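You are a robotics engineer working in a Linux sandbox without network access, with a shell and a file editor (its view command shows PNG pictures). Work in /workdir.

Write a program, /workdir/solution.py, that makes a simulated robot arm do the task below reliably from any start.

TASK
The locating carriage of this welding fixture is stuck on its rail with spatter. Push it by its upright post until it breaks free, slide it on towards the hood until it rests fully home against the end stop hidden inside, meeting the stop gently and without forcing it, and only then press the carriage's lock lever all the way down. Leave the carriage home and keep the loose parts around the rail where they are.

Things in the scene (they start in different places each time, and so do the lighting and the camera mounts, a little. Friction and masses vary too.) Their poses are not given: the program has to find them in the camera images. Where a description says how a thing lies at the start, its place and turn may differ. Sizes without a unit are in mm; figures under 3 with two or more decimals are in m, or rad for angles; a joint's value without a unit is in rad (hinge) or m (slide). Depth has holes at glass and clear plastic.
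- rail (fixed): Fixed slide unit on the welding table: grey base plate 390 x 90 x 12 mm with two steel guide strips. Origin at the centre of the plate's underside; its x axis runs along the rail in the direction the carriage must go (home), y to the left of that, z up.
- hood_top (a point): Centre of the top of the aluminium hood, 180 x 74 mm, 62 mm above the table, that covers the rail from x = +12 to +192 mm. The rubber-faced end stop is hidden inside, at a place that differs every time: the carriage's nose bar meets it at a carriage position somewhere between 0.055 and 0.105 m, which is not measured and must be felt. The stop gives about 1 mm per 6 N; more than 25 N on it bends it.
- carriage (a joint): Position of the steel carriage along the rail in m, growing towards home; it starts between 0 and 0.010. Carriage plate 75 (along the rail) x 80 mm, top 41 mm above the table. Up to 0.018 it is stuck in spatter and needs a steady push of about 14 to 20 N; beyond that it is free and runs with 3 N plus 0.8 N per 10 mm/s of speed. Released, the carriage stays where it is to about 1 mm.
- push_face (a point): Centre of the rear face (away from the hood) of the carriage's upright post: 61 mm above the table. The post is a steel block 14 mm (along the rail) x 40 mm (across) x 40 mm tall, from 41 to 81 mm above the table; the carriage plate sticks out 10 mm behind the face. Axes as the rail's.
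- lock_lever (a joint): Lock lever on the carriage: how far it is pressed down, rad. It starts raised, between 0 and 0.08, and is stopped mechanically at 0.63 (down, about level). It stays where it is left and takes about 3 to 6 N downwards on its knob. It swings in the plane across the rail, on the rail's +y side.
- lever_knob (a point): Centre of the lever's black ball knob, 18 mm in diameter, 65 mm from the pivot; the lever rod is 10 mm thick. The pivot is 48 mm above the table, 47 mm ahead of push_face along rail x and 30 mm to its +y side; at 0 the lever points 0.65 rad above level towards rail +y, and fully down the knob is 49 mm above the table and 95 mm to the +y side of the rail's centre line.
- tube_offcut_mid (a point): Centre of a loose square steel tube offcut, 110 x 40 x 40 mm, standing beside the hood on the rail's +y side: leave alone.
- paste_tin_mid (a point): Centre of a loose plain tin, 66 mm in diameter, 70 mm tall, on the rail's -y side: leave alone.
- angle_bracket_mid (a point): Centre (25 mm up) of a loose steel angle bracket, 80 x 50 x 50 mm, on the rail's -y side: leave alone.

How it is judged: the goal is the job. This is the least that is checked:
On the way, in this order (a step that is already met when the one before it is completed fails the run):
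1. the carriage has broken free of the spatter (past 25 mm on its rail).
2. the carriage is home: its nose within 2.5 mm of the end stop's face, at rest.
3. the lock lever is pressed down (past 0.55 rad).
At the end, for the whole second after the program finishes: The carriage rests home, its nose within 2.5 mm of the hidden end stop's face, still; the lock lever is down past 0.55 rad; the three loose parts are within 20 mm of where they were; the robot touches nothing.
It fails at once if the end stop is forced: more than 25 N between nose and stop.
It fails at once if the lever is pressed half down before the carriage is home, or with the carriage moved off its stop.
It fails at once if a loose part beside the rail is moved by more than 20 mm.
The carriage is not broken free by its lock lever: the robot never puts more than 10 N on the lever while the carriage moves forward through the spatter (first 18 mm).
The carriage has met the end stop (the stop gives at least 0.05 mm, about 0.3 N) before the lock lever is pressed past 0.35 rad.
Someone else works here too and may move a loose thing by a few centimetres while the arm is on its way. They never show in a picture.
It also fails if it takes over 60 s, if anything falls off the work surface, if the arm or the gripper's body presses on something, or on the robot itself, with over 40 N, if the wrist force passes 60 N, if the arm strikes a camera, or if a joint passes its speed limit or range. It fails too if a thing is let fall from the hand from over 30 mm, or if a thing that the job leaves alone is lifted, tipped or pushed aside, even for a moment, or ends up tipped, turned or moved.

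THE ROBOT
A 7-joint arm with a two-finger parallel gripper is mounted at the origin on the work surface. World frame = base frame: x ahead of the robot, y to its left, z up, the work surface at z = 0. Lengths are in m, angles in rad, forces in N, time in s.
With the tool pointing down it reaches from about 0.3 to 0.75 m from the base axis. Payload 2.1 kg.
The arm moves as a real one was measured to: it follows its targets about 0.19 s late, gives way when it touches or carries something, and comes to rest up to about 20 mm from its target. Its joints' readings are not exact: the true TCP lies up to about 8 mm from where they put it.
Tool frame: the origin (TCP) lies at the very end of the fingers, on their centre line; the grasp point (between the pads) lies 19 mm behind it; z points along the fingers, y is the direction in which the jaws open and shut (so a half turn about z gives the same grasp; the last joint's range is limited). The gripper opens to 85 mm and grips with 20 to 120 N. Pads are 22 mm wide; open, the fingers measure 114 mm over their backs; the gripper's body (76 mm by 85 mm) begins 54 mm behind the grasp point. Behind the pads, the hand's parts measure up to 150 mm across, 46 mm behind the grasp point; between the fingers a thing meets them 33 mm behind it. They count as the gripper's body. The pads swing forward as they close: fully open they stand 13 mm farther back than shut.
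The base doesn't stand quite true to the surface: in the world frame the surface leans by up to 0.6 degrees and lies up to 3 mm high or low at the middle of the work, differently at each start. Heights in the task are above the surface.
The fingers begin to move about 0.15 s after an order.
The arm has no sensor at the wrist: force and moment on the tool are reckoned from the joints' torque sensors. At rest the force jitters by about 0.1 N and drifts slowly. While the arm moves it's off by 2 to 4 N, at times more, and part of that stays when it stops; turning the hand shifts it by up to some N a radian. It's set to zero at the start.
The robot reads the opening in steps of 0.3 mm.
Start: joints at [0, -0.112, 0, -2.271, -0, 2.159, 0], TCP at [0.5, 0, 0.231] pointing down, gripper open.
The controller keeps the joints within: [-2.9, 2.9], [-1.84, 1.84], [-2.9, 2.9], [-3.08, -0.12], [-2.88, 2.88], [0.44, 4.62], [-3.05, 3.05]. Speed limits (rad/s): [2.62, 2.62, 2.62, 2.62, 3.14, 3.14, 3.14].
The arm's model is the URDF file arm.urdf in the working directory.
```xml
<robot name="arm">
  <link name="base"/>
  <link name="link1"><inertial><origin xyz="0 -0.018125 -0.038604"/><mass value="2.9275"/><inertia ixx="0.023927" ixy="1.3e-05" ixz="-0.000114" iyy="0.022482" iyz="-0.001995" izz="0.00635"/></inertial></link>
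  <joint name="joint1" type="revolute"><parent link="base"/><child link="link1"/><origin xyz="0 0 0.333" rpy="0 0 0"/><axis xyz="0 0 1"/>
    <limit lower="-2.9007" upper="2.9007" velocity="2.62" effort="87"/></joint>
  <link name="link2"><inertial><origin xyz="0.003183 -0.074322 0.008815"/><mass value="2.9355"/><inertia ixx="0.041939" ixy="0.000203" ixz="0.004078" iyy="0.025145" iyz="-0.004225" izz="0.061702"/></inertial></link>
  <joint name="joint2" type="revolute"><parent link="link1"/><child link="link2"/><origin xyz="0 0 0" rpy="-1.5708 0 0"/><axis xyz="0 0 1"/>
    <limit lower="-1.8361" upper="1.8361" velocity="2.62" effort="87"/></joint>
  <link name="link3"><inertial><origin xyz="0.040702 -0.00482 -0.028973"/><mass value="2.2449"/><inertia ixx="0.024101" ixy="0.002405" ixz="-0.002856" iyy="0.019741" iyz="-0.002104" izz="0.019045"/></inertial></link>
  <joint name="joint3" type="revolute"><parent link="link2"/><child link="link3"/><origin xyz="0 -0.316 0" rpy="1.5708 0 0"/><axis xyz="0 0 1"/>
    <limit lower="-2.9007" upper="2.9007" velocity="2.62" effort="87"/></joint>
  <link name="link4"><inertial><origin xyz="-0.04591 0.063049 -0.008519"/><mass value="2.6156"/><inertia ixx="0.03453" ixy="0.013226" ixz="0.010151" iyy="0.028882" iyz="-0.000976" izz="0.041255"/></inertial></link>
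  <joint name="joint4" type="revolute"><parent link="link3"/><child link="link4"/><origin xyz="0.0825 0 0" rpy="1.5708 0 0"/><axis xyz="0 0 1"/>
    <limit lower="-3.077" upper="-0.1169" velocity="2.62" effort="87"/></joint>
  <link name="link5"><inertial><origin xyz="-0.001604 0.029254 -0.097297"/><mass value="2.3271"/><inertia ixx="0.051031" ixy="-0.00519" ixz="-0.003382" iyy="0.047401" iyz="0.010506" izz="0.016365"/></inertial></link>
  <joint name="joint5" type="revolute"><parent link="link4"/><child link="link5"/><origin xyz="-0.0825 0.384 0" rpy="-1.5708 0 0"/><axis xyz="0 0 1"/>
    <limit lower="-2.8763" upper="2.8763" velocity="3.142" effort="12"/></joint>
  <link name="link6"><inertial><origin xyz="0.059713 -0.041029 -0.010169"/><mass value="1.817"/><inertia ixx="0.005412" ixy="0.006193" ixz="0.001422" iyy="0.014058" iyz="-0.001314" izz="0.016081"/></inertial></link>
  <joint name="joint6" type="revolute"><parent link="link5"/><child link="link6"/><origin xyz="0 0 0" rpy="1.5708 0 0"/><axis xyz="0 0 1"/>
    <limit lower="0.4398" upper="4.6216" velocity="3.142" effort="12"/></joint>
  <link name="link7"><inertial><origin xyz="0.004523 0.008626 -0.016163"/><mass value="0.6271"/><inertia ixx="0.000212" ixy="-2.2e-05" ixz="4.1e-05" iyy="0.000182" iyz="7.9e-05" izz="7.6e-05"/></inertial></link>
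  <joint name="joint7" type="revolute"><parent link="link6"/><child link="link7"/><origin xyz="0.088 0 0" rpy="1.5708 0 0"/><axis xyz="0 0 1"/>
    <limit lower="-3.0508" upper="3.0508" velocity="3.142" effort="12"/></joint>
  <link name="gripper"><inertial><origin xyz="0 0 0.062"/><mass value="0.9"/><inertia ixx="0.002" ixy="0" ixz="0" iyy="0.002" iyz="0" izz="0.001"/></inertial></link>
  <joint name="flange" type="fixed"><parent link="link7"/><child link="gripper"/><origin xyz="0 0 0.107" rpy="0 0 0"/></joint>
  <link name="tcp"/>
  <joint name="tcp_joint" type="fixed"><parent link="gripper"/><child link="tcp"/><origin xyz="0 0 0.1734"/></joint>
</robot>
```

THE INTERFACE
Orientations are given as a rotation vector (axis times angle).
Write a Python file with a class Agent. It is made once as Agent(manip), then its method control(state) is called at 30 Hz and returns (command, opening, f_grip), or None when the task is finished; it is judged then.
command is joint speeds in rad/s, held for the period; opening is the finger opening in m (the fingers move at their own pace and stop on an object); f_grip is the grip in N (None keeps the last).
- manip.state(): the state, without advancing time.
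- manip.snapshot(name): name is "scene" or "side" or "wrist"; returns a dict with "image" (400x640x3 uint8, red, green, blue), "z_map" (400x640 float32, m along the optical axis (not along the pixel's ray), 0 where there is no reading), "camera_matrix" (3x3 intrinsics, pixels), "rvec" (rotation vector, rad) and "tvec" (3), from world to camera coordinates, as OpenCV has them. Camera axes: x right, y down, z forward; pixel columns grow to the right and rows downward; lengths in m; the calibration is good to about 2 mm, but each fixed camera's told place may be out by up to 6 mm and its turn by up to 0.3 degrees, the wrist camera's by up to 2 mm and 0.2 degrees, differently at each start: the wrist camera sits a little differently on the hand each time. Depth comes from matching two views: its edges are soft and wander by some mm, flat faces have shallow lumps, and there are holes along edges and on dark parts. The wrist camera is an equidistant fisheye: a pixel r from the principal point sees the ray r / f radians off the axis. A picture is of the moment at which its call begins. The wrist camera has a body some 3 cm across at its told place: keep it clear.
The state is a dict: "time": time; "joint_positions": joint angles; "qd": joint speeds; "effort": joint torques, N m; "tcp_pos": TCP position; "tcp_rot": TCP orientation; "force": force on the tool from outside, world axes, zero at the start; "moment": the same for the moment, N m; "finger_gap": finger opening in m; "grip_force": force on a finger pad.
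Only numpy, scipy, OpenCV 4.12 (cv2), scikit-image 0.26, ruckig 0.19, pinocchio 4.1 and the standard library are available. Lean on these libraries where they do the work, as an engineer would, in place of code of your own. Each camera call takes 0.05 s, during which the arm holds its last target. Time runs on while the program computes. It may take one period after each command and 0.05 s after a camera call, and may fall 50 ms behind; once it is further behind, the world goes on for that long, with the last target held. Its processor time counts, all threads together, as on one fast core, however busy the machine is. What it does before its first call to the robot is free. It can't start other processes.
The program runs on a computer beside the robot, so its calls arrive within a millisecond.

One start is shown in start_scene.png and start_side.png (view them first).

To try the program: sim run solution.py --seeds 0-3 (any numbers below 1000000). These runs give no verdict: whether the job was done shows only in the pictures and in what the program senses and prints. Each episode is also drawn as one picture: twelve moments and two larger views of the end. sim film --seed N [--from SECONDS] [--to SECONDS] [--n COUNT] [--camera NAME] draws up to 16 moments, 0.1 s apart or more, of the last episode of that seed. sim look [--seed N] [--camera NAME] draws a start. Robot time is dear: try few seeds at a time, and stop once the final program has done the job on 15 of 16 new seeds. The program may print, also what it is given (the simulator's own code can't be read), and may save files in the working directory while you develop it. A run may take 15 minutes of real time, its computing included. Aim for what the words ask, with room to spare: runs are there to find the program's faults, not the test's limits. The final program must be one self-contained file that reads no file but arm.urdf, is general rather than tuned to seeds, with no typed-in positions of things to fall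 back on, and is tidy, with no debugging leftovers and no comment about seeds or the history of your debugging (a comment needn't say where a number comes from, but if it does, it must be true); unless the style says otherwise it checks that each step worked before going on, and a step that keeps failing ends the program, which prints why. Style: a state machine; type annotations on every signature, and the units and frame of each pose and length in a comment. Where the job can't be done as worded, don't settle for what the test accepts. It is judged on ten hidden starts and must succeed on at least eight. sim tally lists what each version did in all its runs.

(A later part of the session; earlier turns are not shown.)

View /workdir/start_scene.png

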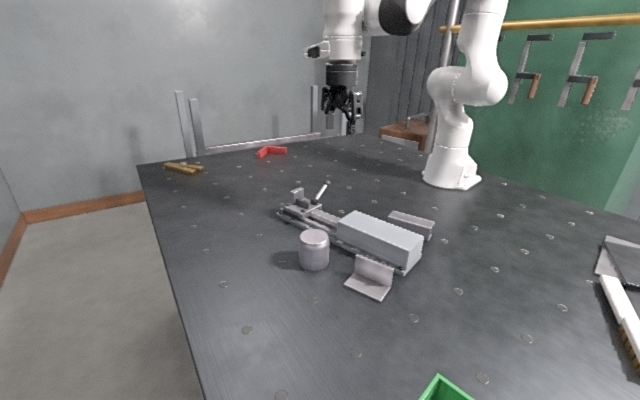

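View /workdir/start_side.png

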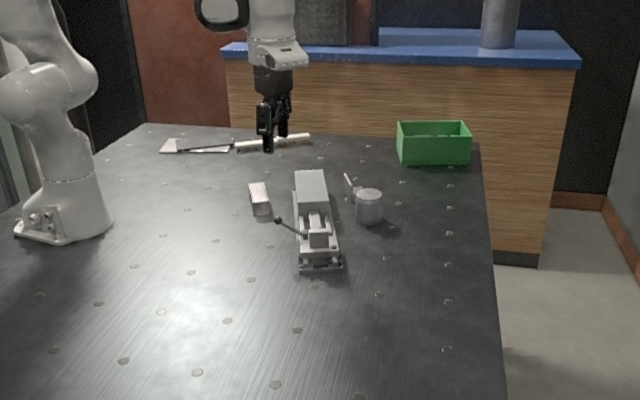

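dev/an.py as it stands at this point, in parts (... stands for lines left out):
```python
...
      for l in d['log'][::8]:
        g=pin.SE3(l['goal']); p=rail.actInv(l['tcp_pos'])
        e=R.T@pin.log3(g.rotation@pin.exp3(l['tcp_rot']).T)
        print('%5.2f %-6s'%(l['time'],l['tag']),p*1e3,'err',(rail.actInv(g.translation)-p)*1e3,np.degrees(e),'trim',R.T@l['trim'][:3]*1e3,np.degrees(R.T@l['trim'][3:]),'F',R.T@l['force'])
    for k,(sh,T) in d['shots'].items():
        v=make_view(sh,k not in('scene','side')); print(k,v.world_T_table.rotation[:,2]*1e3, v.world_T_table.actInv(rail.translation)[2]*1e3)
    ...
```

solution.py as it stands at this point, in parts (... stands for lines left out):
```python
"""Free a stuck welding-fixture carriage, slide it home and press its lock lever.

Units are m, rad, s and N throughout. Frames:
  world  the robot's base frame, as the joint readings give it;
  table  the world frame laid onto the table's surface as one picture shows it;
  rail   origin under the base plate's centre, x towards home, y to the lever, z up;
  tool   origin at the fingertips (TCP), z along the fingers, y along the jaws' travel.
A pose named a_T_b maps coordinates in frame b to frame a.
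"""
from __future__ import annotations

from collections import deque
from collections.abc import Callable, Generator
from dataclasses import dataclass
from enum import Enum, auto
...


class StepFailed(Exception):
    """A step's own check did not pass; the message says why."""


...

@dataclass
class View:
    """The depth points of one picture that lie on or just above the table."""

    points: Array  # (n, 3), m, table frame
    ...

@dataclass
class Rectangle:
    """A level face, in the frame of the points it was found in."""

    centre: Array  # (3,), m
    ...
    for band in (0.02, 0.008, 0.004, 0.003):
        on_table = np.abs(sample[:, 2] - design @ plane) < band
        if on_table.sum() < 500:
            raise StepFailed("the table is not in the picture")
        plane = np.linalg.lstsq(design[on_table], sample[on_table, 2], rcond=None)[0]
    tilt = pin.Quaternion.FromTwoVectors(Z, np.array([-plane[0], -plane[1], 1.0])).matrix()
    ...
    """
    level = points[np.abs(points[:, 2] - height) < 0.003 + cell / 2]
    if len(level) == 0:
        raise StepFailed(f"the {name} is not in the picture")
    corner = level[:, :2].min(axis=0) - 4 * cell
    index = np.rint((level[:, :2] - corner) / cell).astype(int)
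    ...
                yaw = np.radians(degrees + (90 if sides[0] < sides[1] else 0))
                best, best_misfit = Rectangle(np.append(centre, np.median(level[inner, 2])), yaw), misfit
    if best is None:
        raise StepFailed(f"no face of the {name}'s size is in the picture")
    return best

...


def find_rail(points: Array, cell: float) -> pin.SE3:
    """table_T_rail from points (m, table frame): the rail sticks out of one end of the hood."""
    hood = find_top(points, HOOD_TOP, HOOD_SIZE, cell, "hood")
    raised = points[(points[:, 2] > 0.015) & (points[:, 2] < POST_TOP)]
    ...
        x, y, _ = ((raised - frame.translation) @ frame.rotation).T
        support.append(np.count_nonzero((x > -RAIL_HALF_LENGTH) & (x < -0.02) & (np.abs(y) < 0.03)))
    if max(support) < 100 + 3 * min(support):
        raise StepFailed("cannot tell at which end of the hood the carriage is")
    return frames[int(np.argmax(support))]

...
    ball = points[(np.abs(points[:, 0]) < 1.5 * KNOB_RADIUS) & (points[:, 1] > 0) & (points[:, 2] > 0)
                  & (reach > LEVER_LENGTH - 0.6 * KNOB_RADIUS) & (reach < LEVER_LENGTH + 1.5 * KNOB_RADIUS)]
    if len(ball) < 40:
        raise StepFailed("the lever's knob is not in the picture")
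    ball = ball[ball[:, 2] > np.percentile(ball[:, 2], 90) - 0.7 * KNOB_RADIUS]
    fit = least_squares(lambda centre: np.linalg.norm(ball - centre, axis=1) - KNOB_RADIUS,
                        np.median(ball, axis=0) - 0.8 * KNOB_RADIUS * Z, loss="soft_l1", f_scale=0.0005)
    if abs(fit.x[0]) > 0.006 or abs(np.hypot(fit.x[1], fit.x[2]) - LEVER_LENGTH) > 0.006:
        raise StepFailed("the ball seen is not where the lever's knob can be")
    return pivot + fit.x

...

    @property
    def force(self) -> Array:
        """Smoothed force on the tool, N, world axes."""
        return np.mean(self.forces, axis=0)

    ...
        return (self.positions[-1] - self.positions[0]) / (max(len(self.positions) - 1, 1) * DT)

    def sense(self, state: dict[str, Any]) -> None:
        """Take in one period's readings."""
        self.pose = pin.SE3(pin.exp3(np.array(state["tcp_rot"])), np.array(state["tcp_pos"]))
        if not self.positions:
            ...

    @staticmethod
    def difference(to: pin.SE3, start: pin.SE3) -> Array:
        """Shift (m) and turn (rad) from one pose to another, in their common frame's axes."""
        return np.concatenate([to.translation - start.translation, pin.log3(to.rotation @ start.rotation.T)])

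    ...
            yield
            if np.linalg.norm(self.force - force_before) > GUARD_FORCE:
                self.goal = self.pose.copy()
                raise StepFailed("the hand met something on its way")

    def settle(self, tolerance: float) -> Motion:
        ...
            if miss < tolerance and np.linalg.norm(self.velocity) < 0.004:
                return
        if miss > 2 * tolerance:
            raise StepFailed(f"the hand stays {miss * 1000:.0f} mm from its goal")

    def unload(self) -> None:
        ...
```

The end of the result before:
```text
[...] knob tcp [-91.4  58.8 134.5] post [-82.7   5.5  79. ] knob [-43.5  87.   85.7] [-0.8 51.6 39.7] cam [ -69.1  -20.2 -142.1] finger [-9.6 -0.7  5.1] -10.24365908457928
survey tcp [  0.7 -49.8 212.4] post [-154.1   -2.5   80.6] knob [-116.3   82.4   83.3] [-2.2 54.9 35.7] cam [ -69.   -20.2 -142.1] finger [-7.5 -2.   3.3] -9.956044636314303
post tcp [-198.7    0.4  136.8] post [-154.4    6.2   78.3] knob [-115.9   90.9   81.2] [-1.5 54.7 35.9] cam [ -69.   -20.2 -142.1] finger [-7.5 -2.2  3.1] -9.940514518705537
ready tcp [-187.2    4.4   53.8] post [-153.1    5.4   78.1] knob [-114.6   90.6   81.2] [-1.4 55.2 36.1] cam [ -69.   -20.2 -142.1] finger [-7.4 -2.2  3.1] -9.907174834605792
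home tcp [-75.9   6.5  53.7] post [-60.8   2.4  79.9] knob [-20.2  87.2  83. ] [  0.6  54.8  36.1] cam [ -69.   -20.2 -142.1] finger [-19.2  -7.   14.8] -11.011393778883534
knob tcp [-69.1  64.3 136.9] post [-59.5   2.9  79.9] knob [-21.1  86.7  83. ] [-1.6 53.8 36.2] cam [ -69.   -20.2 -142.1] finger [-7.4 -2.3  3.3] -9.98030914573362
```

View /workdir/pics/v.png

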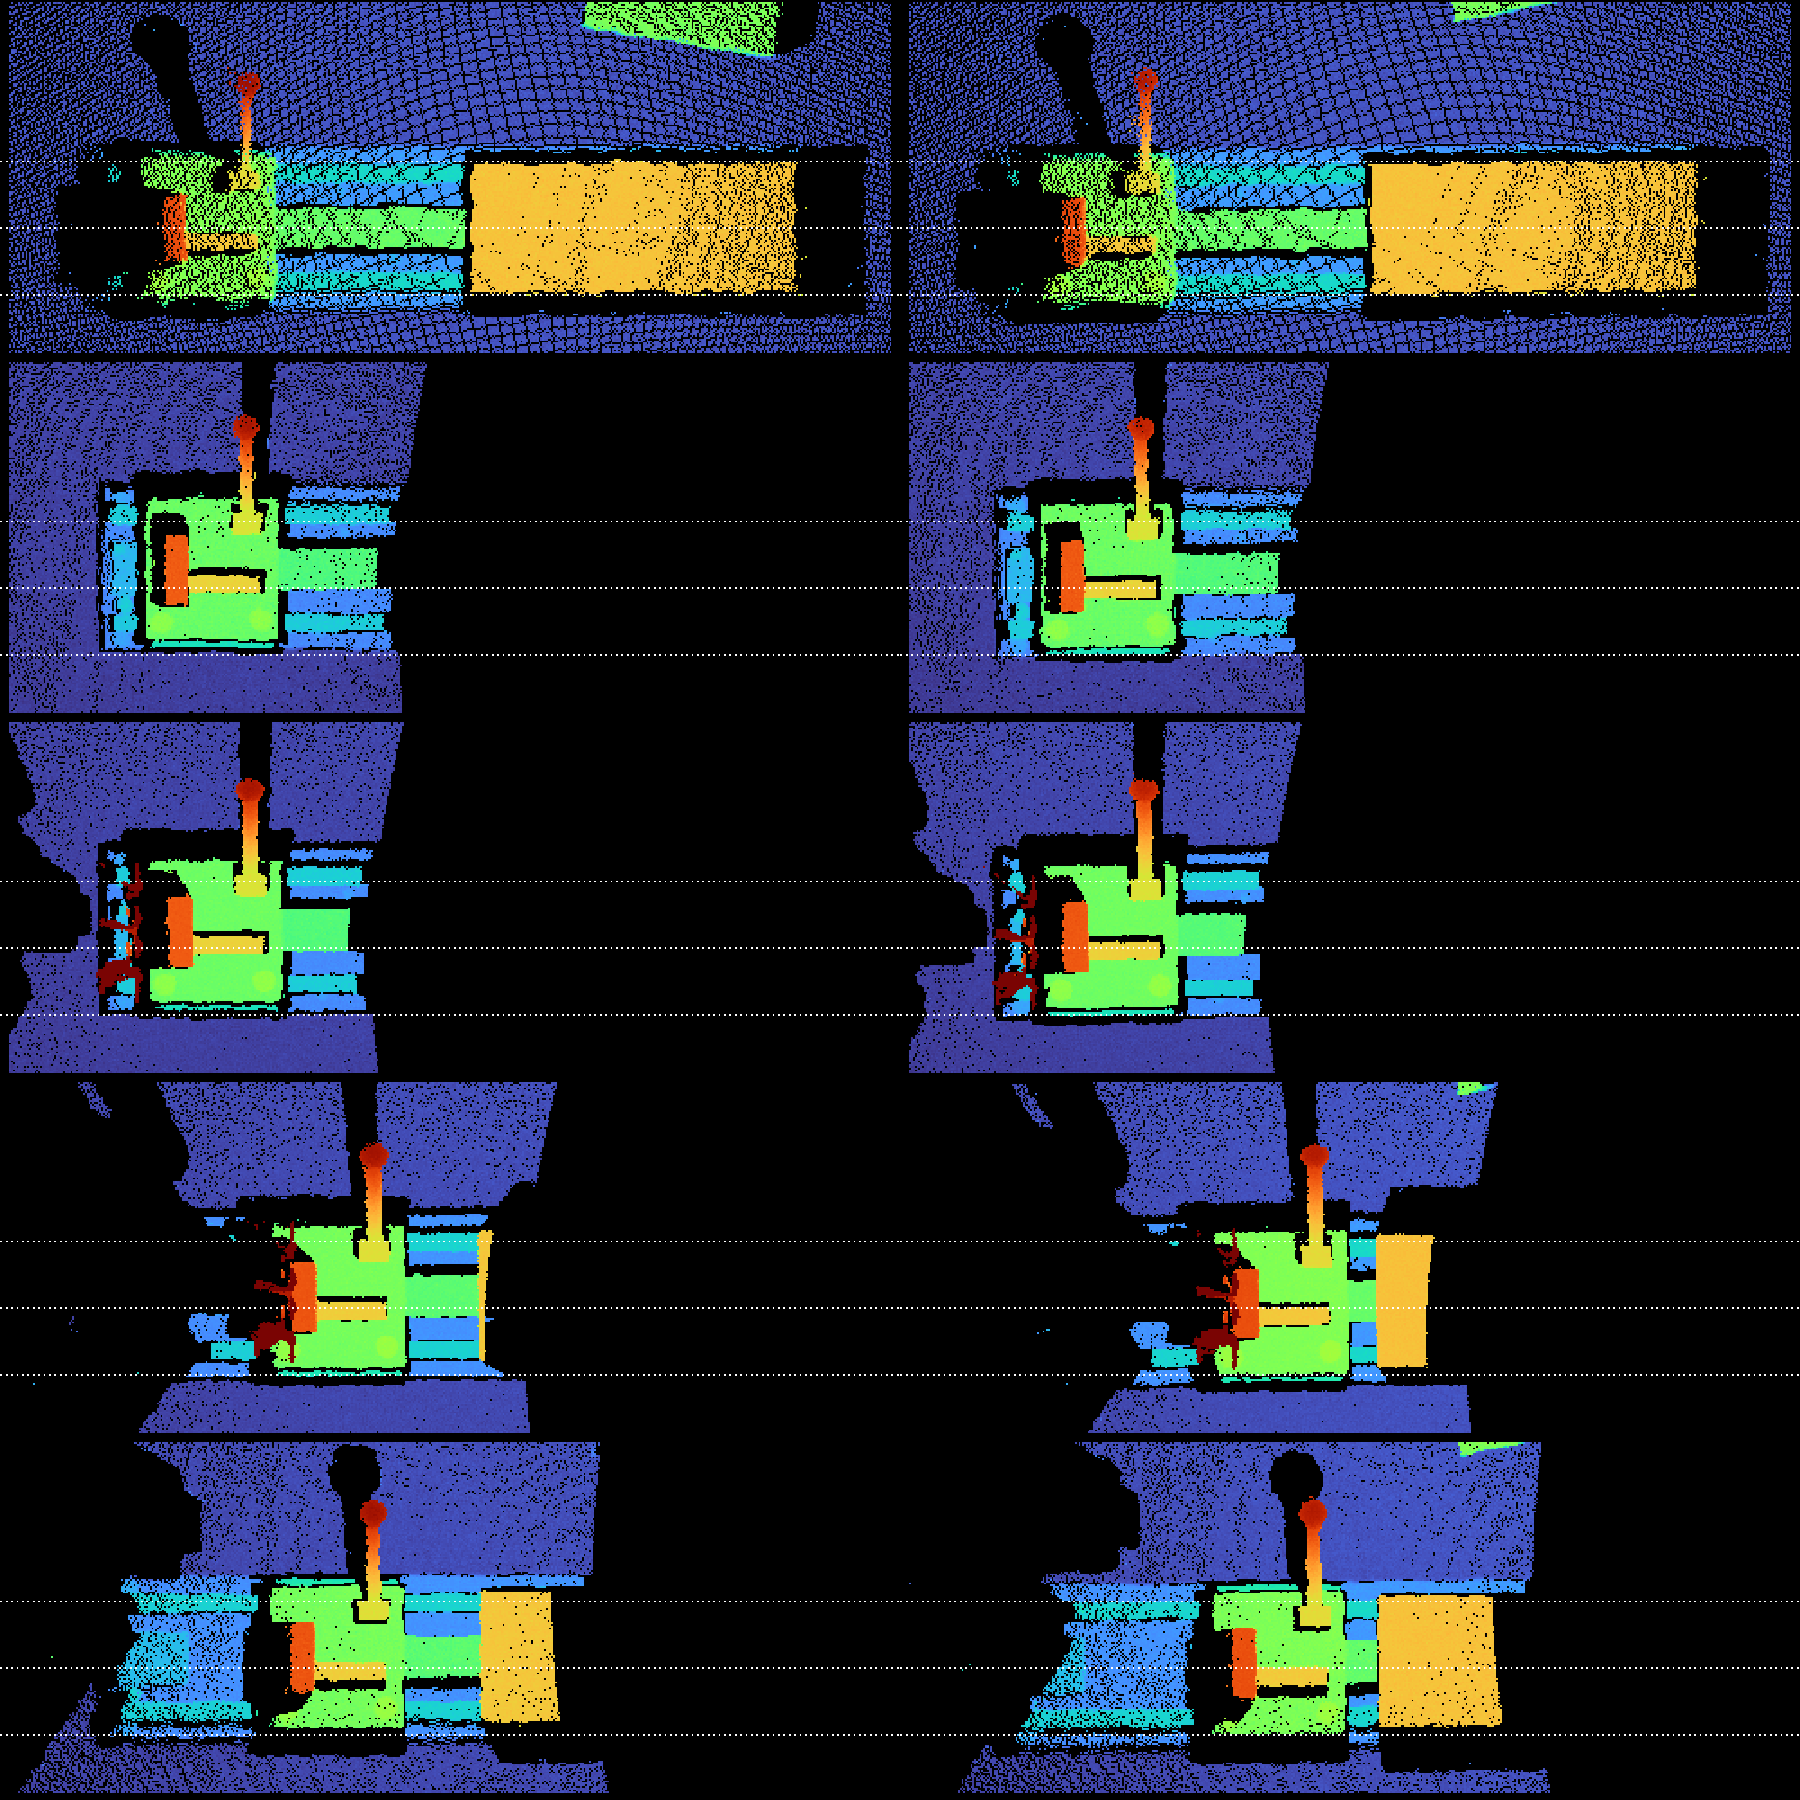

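```bash
cd /workdir; cat > solution.py <<'E'
"""Free a stuck welding-fixture carriage, slide it home and press its lock lever.

The shut fingers push the post with their edge and press the knob with their tips.
The fixed cameras find the fixture; the wrist camera looks again before each contact,
because its pictures share the error of the joint readings that steer the hand.

Units are m, rad, s and N throughout. Frames:
  world  the robot's base frame, as the joint readings give it;
  table  the world frame laid onto the table's surface as one picture shows it;
  rail   origin under the base plate's centre, x towards home, y to the lever, z up;
  tool   origin at the fingertips (TCP), z along the fingers, y along the jaws' travel.
A pose named a_T_b maps coordinates in frame b to frame a.
"""
from __future__ import annotations

from collections import Counter, deque
from collections.abc import Generator
from dataclasses import dataclass
from enum import Enum, auto
from typing import Any

import cv2
import numpy as np
import pinocchio as pin
from scipy.optimize import least_squares

Array = np.ndarray
Motion = Generator[None, None, None]  # yields once per control period

DT = 1 / 30  # s, control period
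X, Y, Z = np.eye(3)

# The fixture: lengths in m in the rail frame, angles in rad.
RAIL_HALF_LENGTH = 0.195
HOOD_CENTRE_X = 0.102
HOOD_SIZE = (0.180, 0.074)  # along the rail, across it
HOOD_TOP = 0.062
POST_SIZE = (0.040, 0.014)  # across the rail, along it
POST_TOP = 0.081
FACE_FROM_POST = np.array([-0.007, 0.0, -0.020])  # the push face's centre from the post top's
PIVOT_FROM_FACE = np.array([0.047, 0.030, -0.013])
LEVER_LENGTH = 0.065
LEVER_RAISED = 0.65  # the lever's elevation at angle 0
LEVER_DOWN = 0.63  # the lever's angle at its mechanical stop
KNOB_RADIUS = 0.009
HOME_TRAVEL = (0.045, 0.105)  # least and most travel from the start to the end stop

# The hand.
PAD_HALF_WIDTH = 0.011  # m, along tool x
GRIP_FORCE = 60.0  # N, holds the fingers shut
MAX_HEADING = 2.3  # rad, of tool x from world x; keeps the last joint within its range
SURVEY_HEADING = -np.pi / 2  # rad, of tool x from rail x: the picture's long side along the rail
WORK_HEADING = np.pi  # rad, of tool x from rail x: the pads' edges face the post

# The plan: lengths in m in the rail frame.
SURVEY_HEIGHT = 0.22  # of the TCP, for a picture of the whole fixture
TRAVEL_HEIGHT = 0.13  # of the TCP, clear of the fixture and the loose parts
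LOOK_OFFSET = 0.033  # along tool x, so that the fingers don't hide what is looked at
POST_STANDOFF = 0.015
KNOB_STANDOFF = 0.010
FREE_TRAVEL = 0.024  # by this travel the carriage is out of the spatter, yet far from the stop
RUNNING_LEAD = 0.012  # the goal's lead on the TCP that just keeps the free carriage running
HOMEWARD_DRAG = 0.002  # the fingers creep this far towards home while they press the knob
POSITION_TOLERANCE = 0.006  # between a felt position and a seen or stated one
SHIFT_TOLERANCE = 0.0015  # of the carriage away from its stop while the lever is pressed
LEVER_TOLERANCE = 0.04  # rad, short of the mechanical stop

# Speeds of the goal in contact, m/s.
BREAK_SPEED = 0.016
SLIDE_SPEED = 0.011
PRESS_SPEED = 0.016
RELEASE_SPEED = 0.040

# Forces, N.
RUNNING_FORCE = 4.0  # of the free carriage at the sliding speed
SEAT_FORCE = 5.0  # rise over the running force that marks the end stop
PRESSED_FORCE = 8.0  # more than the moving lever takes
BREAK_LIMIT = 32.0
SLIDE_LIMIT = 19.0
PRESS_LIMIT = 22.0
FREE_MOVE_LIMIT = 18.0

MAX_ATTEMPTS = 3  # per state
TIME_LIMIT = 56.0  # s, leaves time to lift the hand


class StepFailed(Exception):
    """A step's own check did not pass; the message says why."""


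# ---------------------------------------------------------------- perception

@dataclass
class View:
    """The depth points of one picture that lie on or just above the table."""

    points: Array  # (n, 3), m, table frame
    world_T_table: pin.SE3

    def in_frame(self, world_T_frame: pin.SE3) -> Array:
        """The points, m, in another frame."""
        frame_T_table = world_T_frame.actInv(self.world_T_table)
        return self.points @ frame_T_table.rotation.T + frame_T_table.translation


@dataclass
class Rectangle:
    """A level face, in the frame of the points it was found in."""

    centre: Array  # m
    yaw: float  # rad, direction of the long side


@dataclass
class Lever:
    """The lock lever as one picture shows it."""

    pivot: Array  # m, rail frame
    knob: Array  # m, rail frame, the ball's centre
    hood_gap: float  # m along rail x, from the knob to the hood's mouth

    @property
    def angle(self) -> float:
        """How far the lever is pressed down, rad."""
        return lever_angle(self.knob[2] - self.pivot[2])


def lever_angle(rise: float) -> float:
    """The lever's angle, rad, at which the knob's centre is `rise` m above the pivot."""
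    return LEVER_RAISED - float(np.arcsin(np.clip(rise / LEVER_LENGTH, -1, 1)))


def knob_from_pivot(angle: float) -> Array:
    """The knob's centre from the pivot, m, rail axes, at a lever angle in rad."""
    elevation = LEVER_RAISED - angle
    return LEVER_LENGTH * (np.cos(elevation) * Y + np.sin(elevation) * Z)


def depth_points(shot: dict[str, Any], fisheye: bool) -> Array:
    """A snapshot's depth readings as (n, 3) points, m, world frame, leaving out depth jumps."""
    depth, intrinsics = shot["z_map"], shot["camera_matrix"]
    patch = np.ones((3, 3), np.uint8)
    nearest = cv2.erode(np.where(depth > 0, depth, np.float32(np.inf)), patch)
    rows, cols = np.nonzero((depth > 0) & (cv2.dilate(depth, patch) - nearest < 0.04 * depth))
    rays = (np.column_stack([cols, rows]) - intrinsics[:2, 2]) / np.diag(intrinsics)[:2]
    if fisheye:
        off_axis = np.maximum(np.linalg.norm(rays, axis=1, keepdims=True), 1e-9)  # rad
        rays *= np.tan(off_axis) / off_axis
    in_camera = np.column_stack([rays, np.ones(len(rays))]) * depth[rows, cols, None]
    return (in_camera - np.ravel(shot["tvec"])) @ pin.exp3(np.ravel(shot["rvec"]))


def make_view(shot: dict[str, Any], fisheye: bool) -> View:
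    """Fit the table's plane in a snapshot and keep what stands on it around the robot."""
    points = depth_points(shot, fisheye)
    near = np.hypot(points[:, 0], points[:, 1]) < 0.95  # m, world frame
    points = points[near & (points[:, 2] > -0.04) & (points[:, 2] < 0.12)]
    sample = points[::7]
    design = np.column_stack([sample[:, :2], np.ones(len(sample))])
    plane = np.zeros(3)  # z = plane . (x, y, 1), world frame
    for band in (0.02, 0.008, 0.004, 0.003):  # m
        on_table = np.abs(sample[:, 2] - design @ plane) < band
        if on_table.sum() < 500:
            raise StepFailed("the table is not in the picture")
        plane = np.linalg.lstsq(design[on_table], sample[on_table, 2], rcond=None)[0]
    tilt = pin.Quaternion.FromTwoVectors(Z, np.array([-plane[0], -plane[1], 1.0])).matrix()
    return View((points - plane[2] * Z) @ tilt, pin.SE3(tilt, plane[2] * Z))


def find_top(points: Array, height: float, size: tuple[float, float], cell: float, name: str) -> Rectangle:
    """Find the level face of a given height and (long, short) size; all in m, the points' frame.

    The points are drawn on a plan of squares `cell` wide, which also scales the tolerances.
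    """
    level = points[np.abs(points[:, 2] - height) < 0.003 + cell / 2]
    if len(level) == 0:
        raise StepFailed(f"the {name} is not in the picture")
    corner = level[:, :2].min(axis=0) - 4 * cell
    index = np.rint((level[:, :2] - corner) / cell).astype(int)
    plan = np.zeros(index.max(axis=0)[::-1] + 5, np.uint8)
    plan[index[:, 1], index[:, 0]] = 1
    plan = cv2.morphologyEx(plan, cv2.MORPH_CLOSE, np.ones((3, 3), np.uint8))
    plan = cv2.morphologyEx(plan, cv2.MORPH_OPEN, cv2.getStructuringElement(cv2.MORPH_ELLIPSE, (5, 5)))
    size_tolerance = 4 * cell + 0.08 * np.array(size)
    best, best_misfit = None, 1.0
    for outline in cv2.findContours(plan, cv2.RETR_EXTERNAL, cv2.CHAIN_APPROX_NONE)[0]:
        middle, sides, degrees = cv2.minAreaRect(outline)
        misfit = np.max(np.abs(np.sort(sides)[::-1] * cell - size) / size_tolerance)
        if misfit < best_misfit:
            centre = corner + np.array(middle) * cell
            inner = level[np.linalg.norm(level[:, :2] - centre, axis=1) < size[1] / 2]
            if len(inner) > 0:
                yaw = np.radians(degrees + (90 if sides[0] < sides[1] else 0))
                best, best_misfit = Rectangle(np.append(centre, np.median(inner[:, 2])), yaw), misfit
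    if best is None:
        raise StepFailed(f"no face of the {name}'s size is in the picture")
    return best


def find_rail(points: Array, cell: float) -> pin.SE3:
    """table_T_rail from points (m, table frame): the rail sticks out of one end of the hood."""
    hood = find_top(points, HOOD_TOP, HOOD_SIZE, cell, "hood")
    raised = points[(points[:, 2] > 0.015) & (points[:, 2] < POST_TOP)]
    frames, support = [], []
    for yaw in (hood.yaw, hood.yaw + np.pi):
        turn = pin.exp3(yaw * Z)
        origin = hood.centre * (X + Y) - HOOD_CENTRE_X * turn[:, 0]
        x, y, _ = ((raised - origin) @ turn).T  # m, rail frame
        frames.append(pin.SE3(turn, origin))
        support.append(np.count_nonzero((x > -RAIL_HALF_LENGTH) & (x < -0.02) & (np.abs(y) < 0.03)))
    if max(support) < 100 + 3 * min(support):
        raise StepFailed("cannot tell at which end of the hood the carriage is")
    return frames[int(np.argmax(support))]


def find_face(view: View, world_T_rail: pin.SE3, cell: float) -> Array:
    """Centre of the post's push face, m, rail frame, from the post's top."""
    points = view.in_frame(world_T_rail)
    x, y, _ = points.T
    on_rail = (x > -RAIL_HALF_LENGTH) & (x < 0) & (np.abs(y) < 0.045)
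    table_level = world_T_rail.actInv(view.world_T_table.act(view.points[on_rail].mean(axis=0) * (X + Y)))[2]
    return find_top(points[on_rail], table_level + POST_TOP, POST_SIZE, cell, "post").centre + FACE_FROM_POST


def find_lever(view: View, world_T_rail: pin.SE3, face: Array) -> Lever:
    """Fit the lever's knob and find the hood's mouth, given the push face (m, rail frame)."""
    pivot = face + PIVOT_FROM_FACE
    points = view.in_frame(world_T_rail) - pivot  # m, rail axes
    x, y, z = points.T
    reach = np.hypot(y, z) - LEVER_LENGTH
    ball = points[(np.abs(x) < 1.5 * KNOB_RADIUS) & (y > 0) & (z > 0)
                  & (reach > -0.6 * KNOB_RADIUS) & (reach < 1.5 * KNOB_RADIUS)]
    if len(ball) < 40:
        raise StepFailed("the lever's knob is not in the picture")
    cap = ball[ball[:, 2] > np.percentile(ball[:, 2], 90) - 0.7 * KNOB_RADIUS]

    def off_surface(centre: Array) -> Array:
        return np.linalg.norm(cap - centre, axis=1) - KNOB_RADIUS

    guess = np.median(cap, axis=0) - 0.8 * KNOB_RADIUS * Z
    knob = least_squares(off_surface, guess, loss="soft_l1", f_scale=0.0005).x
    if max(abs(knob[0]), abs(np.hypot(knob[1], knob[2]) - LEVER_LENGTH)) > POSITION_TOLERANCE:
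        raise StepFailed("the ball seen is not where the lever's knob can be")

    on_hood = ((x > 2 * KNOB_RADIUS) & (np.abs(y + PIVOT_FROM_FACE[1]) < 0.4 * HOOD_SIZE[1])
               & (np.abs(z + PIVOT_HEIGHT - HOOD_TOP) < 0.003))
    if on_hood.sum() < 200:
        raise StepFailed("the hood's mouth is not in the picture")
    front_strip = x[on_hood & (x < np.percentile(x[on_hood], 1) + 0.01)]
    return Lever(pivot, pivot + knob, float(np.percentile(front_strip, 5) - knob[0]))


# -------------------------------------------------------------------- motion

def difference(to: pin.SE3, start: pin.SE3) -> Array:
    """Shift (m) and turn (rad) from one pose to another, in their common frame's axes."""
    return np.concatenate([to.translation - start.translation, pin.log3(to.rotation @ start.rotation.T)])


def displaced(pose: pin.SE3, change: Array) -> pin.SE3:
    """A pose shifted (m) and turned (rad) along the axes of the frame it is given in."""
    return pin.SE3(pin.exp3(change[3:]) @ pose.rotation, pose.translation + change[:3])


class Arm:
    """Cartesian servo for a soft, lagging arm with sticky joints.

    Callers move `goal`. The joint targets follow it plus a PI correction of the error
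    between the lagged goal and the TCP. In contact the correction is left out along
    `soft_axis`, so that the force there grows only slowly with the goal's lead.
    """

    LAG_WINDOW = 13  # periods; the mean of this many past goals is as late as the arm
    P_GAIN = 1.0
    I_GAIN = 3.0  # 1/s
    I_ERROR_LIMIT = np.array([0.005] * 3 + [0.02] * 3)  # m and rad, against wind-up
    TRIM_LIMIT = np.array([0.03] * 3 + [0.15] * 3)  # m and rad
    JOINT_SPEED = 1.5  # rad/s
    JOINT_MARGIN = 0.08  # rad

    def __init__(self) -> None:
        self.model = pin.buildModelFromUrdf("arm.urdf")
        self.data = self.model.createData()
        self.tcp_frame = self.model.getFrameId("tcp")
        self.pose = pin.SE3.Identity()  # world_T_tool, measured
        self.goal = pin.SE3.Identity()  # world_T_tool, wanted
        self.past_goals: deque[pin.SE3] = deque(maxlen=self.LAG_WINDOW)
        self.trim = np.zeros(6)  # m and rad, world axes: the integral part of the correction
        self.soft_axis = np.zeros(3)  # unit vector, world axes; zero out of contact
        self.trim_across = True  # whether the position trim goes on across the soft axis
        self.targets = np.zeros(7)  # rad, the joint targets that the commands add up to
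        self.forces: deque[Array] = deque(maxlen=3)  # N, world axes
        self.track: deque[Array] = deque(maxlen=60)  # the TCP's last positions, m, world frame

    @property
    def force(self) -> Array:
        """Smoothed force on the tool, N, world axes."""
        return np.mean(self.forces, axis=0)

    @property
    def lead(self) -> float:
        """How far the goal is ahead of the TCP along the soft axis, m."""
        return float(self.soft_axis @ (self.goal.translation - self.pose.translation))

    def velocity(self, seconds: float) -> Array:
        """The TCP's mean velocity over the last `seconds`, m/s, world axes."""
        earlier = self.track[max(len(self.track) - 1 - round(seconds / DT), 0)]
        return (self.track[-1] - earlier) / seconds

    def sense(self, readings: dict[str, Any]) -> None:
        """Take in one period's readings."""
        self.pose = pin.SE3(pin.exp3(np.array(readings["tcp_rot"])), np.array(readings["tcp_pos"]))
        if not self.track:
            self.targets = np.array(readings["joint_positions"])
            self.goal = self.pose.copy()
        self.forces.append(np.array(readings["force"]))
        self.track.append(self.pose.translation.copy())

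    def command(self) -> Array:
        """Joint speeds, rad/s, that carry the joint targets to the corrected goal."""
        self.past_goals.append(self.goal.copy())
        error = np.mean([difference(goal, self.pose) for goal in self.past_goals], axis=0)
        error[:3] -= self.soft_axis * (self.soft_axis @ error[:3])
        growth = self.I_GAIN * DT * np.clip(error, -self.I_ERROR_LIMIT, self.I_ERROR_LIMIT)
        growth[:3] *= self.trim_across
        self.trim = np.clip(self.trim + growth, -self.TRIM_LIMIT, self.TRIM_LIMIT)
        corrected = displaced(self.goal, self.trim + np.append(self.P_GAIN * error[:3], np.zeros(3)))

        jacobian = pin.computeFrameJacobian(self.model, self.data, self.targets, self.tcp_frame,
                                            pin.LOCAL_WORLD_ALIGNED)
        pin.framesForwardKinematics(self.model, self.data, self.targets)
        wanted = difference(corrected, self.data.oMf[self.tcp_frame])
        drift = np.zeros(7)  # rad; spends the spare freedom on keeping the elbow upright
        drift[2] = -DT * self.targets[2]
        damped = jacobian @ jacobian.T + 1e-4 * np.eye(6)
        step = drift + jacobian.T @ np.linalg.solve(damped, wanted - jacobian @ drift)
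        step /= max(1.0, np.abs(step).max() / (self.JOINT_SPEED * DT))
        previous = self.targets
        self.targets = np.clip(previous + step, self.model.lowerPositionLimit + self.JOINT_MARGIN,
                               self.model.upperPositionLimit - self.JOINT_MARGIN)
        return (self.targets - previous) / DT

    def move(self, world_T_tool: pin.SE3, speed: float = 0.12) -> Motion:
        """Move straight to a pose through free space, at a mean speed of up to `speed` m/s."""
        start, force_before = self.goal.copy(), self.force
        way = difference(world_T_tool, start)
        seconds = max(np.linalg.norm(way[:3]) / speed, np.linalg.norm(way[3:]) / 0.75, 0.6)
        for phase in np.linspace(0, 1, round(seconds / DT) + 1)[1:]:
            self.goal = displaced(start, way * (1 - np.cos(np.pi * phase)) / 2)
            yield
            if np.linalg.norm(self.force - force_before) > FREE_MOVE_LIMIT:
                self.goal = self.pose.copy()
                raise StepFailed("the hand met something on its way")

    def settle(self, tolerance: float) -> Motion:
        """Wait for the TCP to rest within `tolerance` m of the goal; twice that will do in the end."""
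        miss = np.inf  # m
        for _ in range(round(2.5 / DT)):
            yield
            miss = np.linalg.norm(self.goal.translation - self.pose.translation)
            if miss < tolerance and np.linalg.norm(self.velocity(0.2)) < 0.005:
                return
        if miss > 2 * tolerance:
            raise StepFailed(f"the hand stays {miss * 1000:.0f} mm from its goal")

    def soften(self, axis: Array, trim_across: bool) -> None:
        """Get ready for a contact along a unit vector, world axes."""
        self.soft_axis, self.trim_across = axis.copy(), trim_across

    def advance(self, distance: float) -> None:
        """Move the goal by `distance` m along the soft axis."""
        self.goal = pin.SE3(self.goal.rotation, self.goal.translation + distance * self.soft_axis)

    def release(self) -> Motion:
        """Take the load off a contact, if there is one, and go back to following the goal."""
        while self.lead > 0:
            self.advance(-RELEASE_SPEED * DT)
            yield
        self.past_goals.clear()
        self.soften(np.zeros(3), trim_across=True)


# ------------------------------------------------------------- state machine

class State(Enum):
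    """The steps of the job in their order, and its two ends."""

    LOCATE = auto()
    SURVEY = auto()
    APPROACH_POST = auto()
    BREAK_FREE = auto()
    SLIDE_HOME = auto()
    LEAVE_POST = auto()
    FIND_LEVER = auto()
    PRESS_LEVER = auto()
    VERIFY = auto()
    DONE = auto()
    FAILED = auto()


Step = Generator[None, None, State]  # yields once per control period, returns the next state


class Agent:
    """Runs the job as a state machine; a state that fails is retried from an earlier one."""

    def __init__(self, manip: Any) -> None:
        self.manip = manip
        self.arm = Arm()
        self.state = State.LOCATE
        self.time = 0.0  # s
        self.world_T_rail = pin.SE3.Identity()
        self.face = np.zeros(3)  # m, rail frame: the push face's centre as last seen or felt
        self.start_x: float | None = None  # m, rail x of the push face before the first push
        self.force_zero = np.zeros(3)  # N, world axes: the reading just before a contact
        self.lever: Lever | None = None  # as last seen
        self.home_gap: float | None = None  # m, the lever's hood_gap with the carriage home
        self.states = {  # each state's handler, and the state to go back to if it fails
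            State.LOCATE: (self.locate, State.LOCATE),
            State.SURVEY: (self.survey, State.LOCATE),
            State.APPROACH_POST: (self.approach_post, State.SURVEY),
            State.BREAK_FREE: (self.break_free, State.APPROACH_POST),
            State.SLIDE_HOME: (self.slide_home, State.APPROACH_POST),
            State.LEAVE_POST: (self.leave_post, State.APPROACH_POST),
            State.FIND_LEVER: (self.find_lever, State.FIND_LEVER),
            State.PRESS_LEVER: (self.press_lever, State.FIND_LEVER),
            State.VERIFY: (self.verify, State.FIND_LEVER),
        }
        self.machine = self.run()

    def control(self, state: dict[str, Any]) -> tuple[Array, float, float] | None:
        """One period: joint speeds (rad/s), finger opening (m) and grip (N), or None at the end."""
        self.time = state["time"]
        self.arm.sense(state)
        try:
            next(self.machine)
        except StopIteration:
            return None
        return self.arm.command(), 0.0, GRIP_FORCE

    def run(self) -> Motion:
        """Go from state to state until the job is done or given up."""
        failures: Counter[State] = Counter()
        while self.state not in (State.DONE, State.FAILED):
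            handler, fallback = self.states[self.state]
            try:
                self.state = yield from self.in_time(handler())
            except StepFailed as reason:
                failures[self.state] += 1
                give_up = failures[self.state] >= MAX_ATTEMPTS or self.time > TIME_LIMIT
                self.report(f"{'giving up' if give_up else 'trying again'}: {reason}")
                self.state = State.FAILED if give_up else fallback
                try:
                    yield from self.withdraw()
                except StepFailed as obstacle:
                    self.report(f"giving up: {obstacle}")
                    self.state = State.FAILED

    def in_time(self, step: Step) -> Step:
        """Run a state's handler, but no longer than the job's time allows."""
        while self.time <= TIME_LIMIT:
            try:
                yield next(step)
            except StopIteration as finished:
                return finished.value
        raise StepFailed("out of time")

    # The states.

    def locate(self) -> Step:
        """Find the rail roughly with the two fixed cameras."""
        yield
        views = [make_view(self.manip.snapshot(name), fisheye=False) for name in ("scene", "side")]
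        self.world_T_rail = find_rail(np.vstack([view.points for view in views]), cell=0.004)
        return State.SURVEY

    def survey(self) -> Step:
        """Find the rail and the post from above with the wrist camera."""
        view = yield from self.look(SURVEY_HEIGHT * Z, SURVEY_HEADING, offset=0.06, tolerance=0.012)
        self.world_T_rail = view.world_T_table * find_rail(view.points, cell=0.002)
        self.face = find_face(view, self.world_T_rail, cell=0.0015)
        return State.APPROACH_POST

    def approach_post(self) -> Step:
        """Look at the post closely and lower the fingers behind it."""
        view = yield from self.look(self.face * (X + Y) + TRAVEL_HEIGHT * Z, WORK_HEADING)
        self.face = find_face(view, self.world_T_rail, cell=0.001)
        if self.start_x is None:
            self.start_x = self.face[0]
        behind = self.face - (PAD_HALF_WIDTH + POST_STANDOFF) * X  # m, rail frame
        yield from self.arm.move(self.hand_pose(behind * (X + Y) + (POST_TOP + 0.025) * Z))
        yield from self.arm.move(self.hand_pose(behind), speed=0.05)
        yield from self.arm.settle(0.003)
        self.force_zero = self.arm.force
        self.arm.soften(self.world_T_rail.rotation @ X, trim_across=False)
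        return State.BREAK_FREE

    def break_free(self) -> Step:
        """Build up the push until the carriage has left the spatter."""
        peak = 0.0  # N
        while self.travel < FREE_TRAVEL:
            self.check_push(BREAK_LIMIT)
            peak = max(peak, self.resistance)
            self.arm.advance(BREAK_SPEED * DT)
            yield
        # The arm is wound up like a spring and would fling the carriage on towards the stop.
        self.arm.advance(min(RUNNING_LEAD - self.arm.lead, 0.0))
        self.report(f"the carriage came free at {peak:.0f} N")
        return State.SLIDE_HOME

    def slide_home(self) -> Step:
        """Slide slowly until the hand stands still and the force has risen."""
        running: deque[float] = deque([RUNNING_FORCE], maxlen=45)  # N, felt while sliding
        while True:
            self.check_push(SLIDE_LIMIT)
            if self.travel > HOME_TRAVEL[1] + POSITION_TOLERANCE:
                raise StepFailed("no end stop within the carriage's travel")
            on_post = self.tcp[0] + PAD_HALF_WIDTH > self.face[0] + POSITION_TOLERANCE
            if on_post and 0.6 < self.contact_speed(0.1) / SLIDE_SPEED < 1.6:
                running.append(self.resistance)
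            rise = self.resistance - np.median(running)
            if rise > SEAT_FORCE and self.contact_speed(1.0) < 0.2 * SLIDE_SPEED:
                break
            self.arm.advance(SLIDE_SPEED * DT)
            yield
        self.face[0] = self.tcp[0] + PAD_HALF_WIDTH
        if self.travel < HOME_TRAVEL[0] - POSITION_TOLERANCE:
            raise StepFailed(f"the carriage jams after {self.travel * 1000:.0f} mm, short of any end stop")
        self.report(f"end stop after {self.travel * 1000:.0f} mm, met with {rise:.0f} N")
        return State.LEAVE_POST

    def leave_post(self) -> Step:
        """Let go of the post and lift the fingers clear of it."""
        yield from self.withdraw()
        return State.FIND_LEVER

    def find_lever(self) -> Step:
        """Look at the lever closely and make sure that the carriage has stayed home."""
        face, self.lever = yield from self.look_at_lever()
        if self.home_gap is None:
            if abs(face[0] - self.face[0]) > POSITION_TOLERANCE:
                raise StepFailed("the carriage is not where it met the end stop")
            self.home_gap = self.lever.hood_gap
        self.check_still_home()
        return State.PRESS_LEVER

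    def press_lever(self) -> Step:
        """Press the knob down along its arc until the lever stands on its stop."""
        first_angle, knob = self.lever.angle, self.lever.knob

        def fingertip(angle: float) -> Array:
            """Where the TCP belongs, m, rail frame: the ball rolls across the fingertips as it turns."""
            roll = KNOB_RADIUS * (angle - LEVER_DOWN / 2) * Y
            drag = HOMEWARD_DRAG * angle / LEVER_DOWN * X
            return knob + knob_from_pivot(angle) - knob_from_pivot(first_angle) + KNOB_RADIUS * Z + roll + drag

        yield from self.arm.move(self.hand_pose(fingertip(first_angle) + KNOB_STANDOFF * Z), speed=0.05)
        yield from self.arm.settle(0.002)
        self.force_zero = self.arm.force
        self.arm.soften(self.world_T_rail.rotation @ -Z, trim_across=True)
        bottom = fingertip(LEVER_DOWN)[2]  # m, rail z
        while not (self.tcp[2] < bottom + POSITION_TOLERANCE and self.resistance > PRESSED_FORCE
                   and self.contact_speed(0.6) < 0.15 * PRESS_SPEED):
            if self.resistance > PRESS_LIMIT:
                raise StepFailed(f"the lever resists with {self.resistance:.0f} N before it is down")
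            if self.tcp[2] < bottom - POSITION_TOLERANCE:
                raise StepFailed("the fingers slipped off the knob")
            # Aim for where the knob will be once the lagging arm has followed.
            height = self.tcp[2] - self.contact_speed(0.2) * self.arm.LAG_WINDOW / 2 * DT  # m, rail z
            angle = np.clip(lever_angle(height - KNOB_RADIUS - self.lever.pivot[2]), first_angle, LEVER_DOWN)
            goal = fingertip(angle)
            goal[2] = self.world_T_rail.actInv(self.arm.goal.translation)[2] - PRESS_SPEED * DT
            self.arm.goal = self.hand_pose(goal)
            yield
        self.report(f"the lever stands on its stop under {self.resistance:.0f} N")
        return State.VERIFY

    def verify(self) -> Step:
        """Lift the hand and see that the lever is down and the carriage still home."""
        yield from self.withdraw()
        _, self.lever = yield from self.look_at_lever()
        shift = self.check_still_home()
        if self.lever.angle < LEVER_DOWN - LEVER_TOLERANCE:
            raise StepFailed(f"the lever is only at {self.lever.angle:.2f} rad")
        self.report(f"done: lever at {self.lever.angle:.2f} rad, carriage {shift * 1000:.1f} mm off home")
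        return State.DONE

    # What the states share.

    @property
    def tcp(self) -> Array:
        """The TCP's position, m, rail frame."""
        return self.world_T_rail.actInv(self.arm.pose.translation)

    @property
    def travel(self) -> float:
        """How far the fingers' edge is past the push face's starting place, m along rail x."""
        return self.tcp[0] + PAD_HALF_WIDTH - self.start_x

    @property
    def resistance(self) -> float:
        """The force against the present push or press, N."""
        return float((self.force_zero - self.arm.force) @ self.arm.soft_axis)

    def contact_speed(self, seconds: float) -> float:
        """The TCP's mean speed along the present push or press over the last `seconds`, m/s."""
        return float(self.arm.velocity(seconds) @ self.arm.soft_axis)

    def report(self, message: str) -> None:
        """Print a line about the present state."""
        print(f"{self.time:5.1f} s {self.state.name}: {message}")

    def hand_pose(self, position: Array, heading: float = WORK_HEADING) -> pin.SE3:
        """world_T_tool, pointing down, for a TCP position (m) and heading (rad) in the rail frame."""
        pose = self.world_T_rail * pin.SE3(pin.exp3(heading * Z) @ pin.exp3(np.pi * X), position)
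        if pose.rotation[0, 0] < np.cos(MAX_HEADING):
            pose = pose * pin.SE3(pin.exp3(np.pi * Z), np.zeros(3))
        return pose

    def look(self, above: Array, heading: float, offset: float = LOOK_OFFSET,
             tolerance: float = 0.006) -> Generator[None, None, View]:
        """Take a wrist picture, at rest, with the TCP `offset` m along tool x from `above` (m, rail frame)."""
        yield from self.arm.move(self.hand_pose(above, heading) * pin.SE3(np.eye(3), offset * X))
        yield from self.arm.settle(tolerance)
        return make_view(self.manip.snapshot("wrist"), fisheye=True)

    def look_at_lever(self) -> Generator[None, None, tuple[Array, Lever]]:
        """See the push face (m, rail frame) and the lever from above the raised knob."""
        knob = self.face + PIVOT_FROM_FACE + knob_from_pivot(0.0)  # m, rail frame
        view = yield from self.look(knob * (X + Y) + TRAVEL_HEIGHT * Z, WORK_HEADING)
        face = find_face(view, self.world_T_rail, cell=0.001)
        return face, find_lever(view, self.world_T_rail, face)

    def withdraw(self) -> Motion:
        """Unload any contact, back away from it and lift the hand to the travel height."""
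        back = -0.008 * self.arm.soft_axis  # m, world axes
        yield from self.arm.release()
        rise = max(TRAVEL_HEIGHT - self.tcp[2], 0.0) * Z  # m, world axes
        rotation, here = self.arm.goal.rotation.copy(), self.arm.pose.translation.copy()
        yield from self.arm.move(pin.SE3(rotation, here + back))
        yield from self.arm.move(pin.SE3(rotation, here + back * (X + Y) + rise), speed=0.08)

    def check_push(self, limit: float) -> None:
        """Fail if the push takes over `limit` N or the fingers leave the push face."""
        if self.resistance > limit:
            raise StepFailed(f"the carriage resists with {self.resistance:.0f} N")
        if np.abs(self.tcp - self.face)[1:].max() > 0.015:  # m, along rail y or z
            raise StepFailed("the fingers are sliding off the post")

    def check_still_home(self) -> float:
        """How far the carriage was last seen behind its home position, m; fail if too far."""
        shift = self.lever.hood_gap - self.home_gap
        if shift > SHIFT_TOLERANCE:
            raise StepFailed(f"the carriage has come {shift * 1000:.1f} mm off its end stop")
        return shift
E
python3 - <<'E'
s=open('/workdir/solution.py').read()
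s=s.replace("PIVOT_FROM_FACE = np.array([0.047, 0.030, -0.013])\n","PIVOT_FROM_FACE = np.array([0.047, 0.030, -0.013])\nPIVOT_HEIGHT = 0.048\n")
s=s.replace('''    table_level = world_T_rail.actInv(view.world_T_table.act(view.points[on_rail].mean(axis=0) * (X + Y)))[2]
    return find_top(points[on_rail], table_level + POST_TOP, POST_SIZE, cell, "post").centre + FACE_FROM_POST
''','''    post_high = points[on_rail & (np.abs(view.points[:, 2] - POST_TOP) < 0.005)]
    if len(post_high) == 0:
        raise StepFailed("the post is not in the picture")
    return find_top(post_high, np.median(post_high[:, 2]), POST_SIZE, cell, "post").centre + FACE_FROM_POST
''')
open('/workdir/solution.py','w').write(s)
E
cat > dev/log_tail.py <<'E'

import pickle, time
_A=Agent
class _M:
    def __init__(s,m,o): s.m=m; s.o=o
    def snapshot(s,n):
        sh=s.m.snapshot(n); s.o.shots.append((s.o.state.name,n,sh,s.o.arm.pose.homogeneous)); return sh
class Agent(_A):
    def __init__(s,m):
        s.shots=[]; s.log=[]; s.k=0; super().__init__(_M(m,s))
    def control(s,st):
        r=super().control(st); a=s.arm
        s.log.append(dict(st,tag=s.state.name,goal=a.goal.homogeneous,trim=a.trim.copy(),tq=a.targets.copy()))
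        if s.state==State.PRESS_LEVER and a.soft_axis.any():
            if s.k%36==0: s.manip.snapshot('wrist')
            s.k+=1
        if r is None:
            f=f'/workdir/data/run_{time.time_ns()}.pkl'; print(f)
            pickle.dump(dict(log=s.log,shots=s.shots,rail=s.world_T_rail.homogeneous),open(f,'wb'))
        return r
E
cat > dev/an.py <<'E'
import sys,glob,pickle; sys.path.insert(0,'.'); sys.path.insert(0,'dev')
from solution import *
np.set_printoptions(precision=1,suppress=True,linewidth=200,sign=' ')
d=pickle.load(open(sys.argv[1],'rb')); rail=pin.SE3(d['rail']); R=rail.rotation
tags=sys.argv[3].split(',') if len(sys.argv)>3 else None
F=lambda v:' '.join('%6.1f'%x for x in v)
for l in d['log'][::int(sys.argv[2])]:
    if tags and l['tag'] not in tags: continue
    g=pin.SE3(l['goal']); p=rail.actInv(l['tcp_pos'])
    print('%5.2f %-6s'%(l['time'],l['tag'][:6]),F(p*1e3),'|e',F((rail.actInv(g.translation)-p)*1e3),'|t',F(R.T@l['trim'][:3]*1e3),'|F',F(R.T@l['force']))
E
cat solution.py dev/log_tail.py > dev/logged.py; sim run dev/logged.py --seeds 2-3
```

```text
seed 2: ran (34.05 s, 0.05 s of it while the program computed)
  peaks (forces smoothed over 0.04 s; joint_speed as a share of its limit): {'wrist_N': 14.38, 'joint_speed': 0.31}
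  printed:
     13.3 s BREAK_FREE: the carriage came free at 15 N
     20.4 s SLIDE_HOME: end stop after 87 mm, met with 5 N
     29.4 s PRESS_LEVER: the lever stands on its stop under 13 N
     32.6 s VERIFY: done: lever at 0.63 rad, carriage 0.6 mm off home
    /workdir/data/run_1799213533599905875.pkl
seed 3: ran (29.17 s)
  peaks (forces smoothed over 0.04 s; joint_speed as a share of its limit): {'wrist_N': 13.73, 'joint_speed': 0.29}
  printed:
     11.4 s BREAK_FREE: the carriage came free at 16 N
     15.5 s SLIDE_HOME: end stop after 55 mm, met with 5 N
     24.9 s PRESS_LEVER: the lever stands on its stop under 12 N
     27.8 s VERIFY: done: lever at 0.62 rad, carriage 0.0 mm off home
    /workdir/data/run_1799213530346576688.pkl
seed 2 drawn, picture: /workdir/pics/film_8_2.png
seed 3 drawn, picture: /workdir/pics/film_8_3.png
2 run
```

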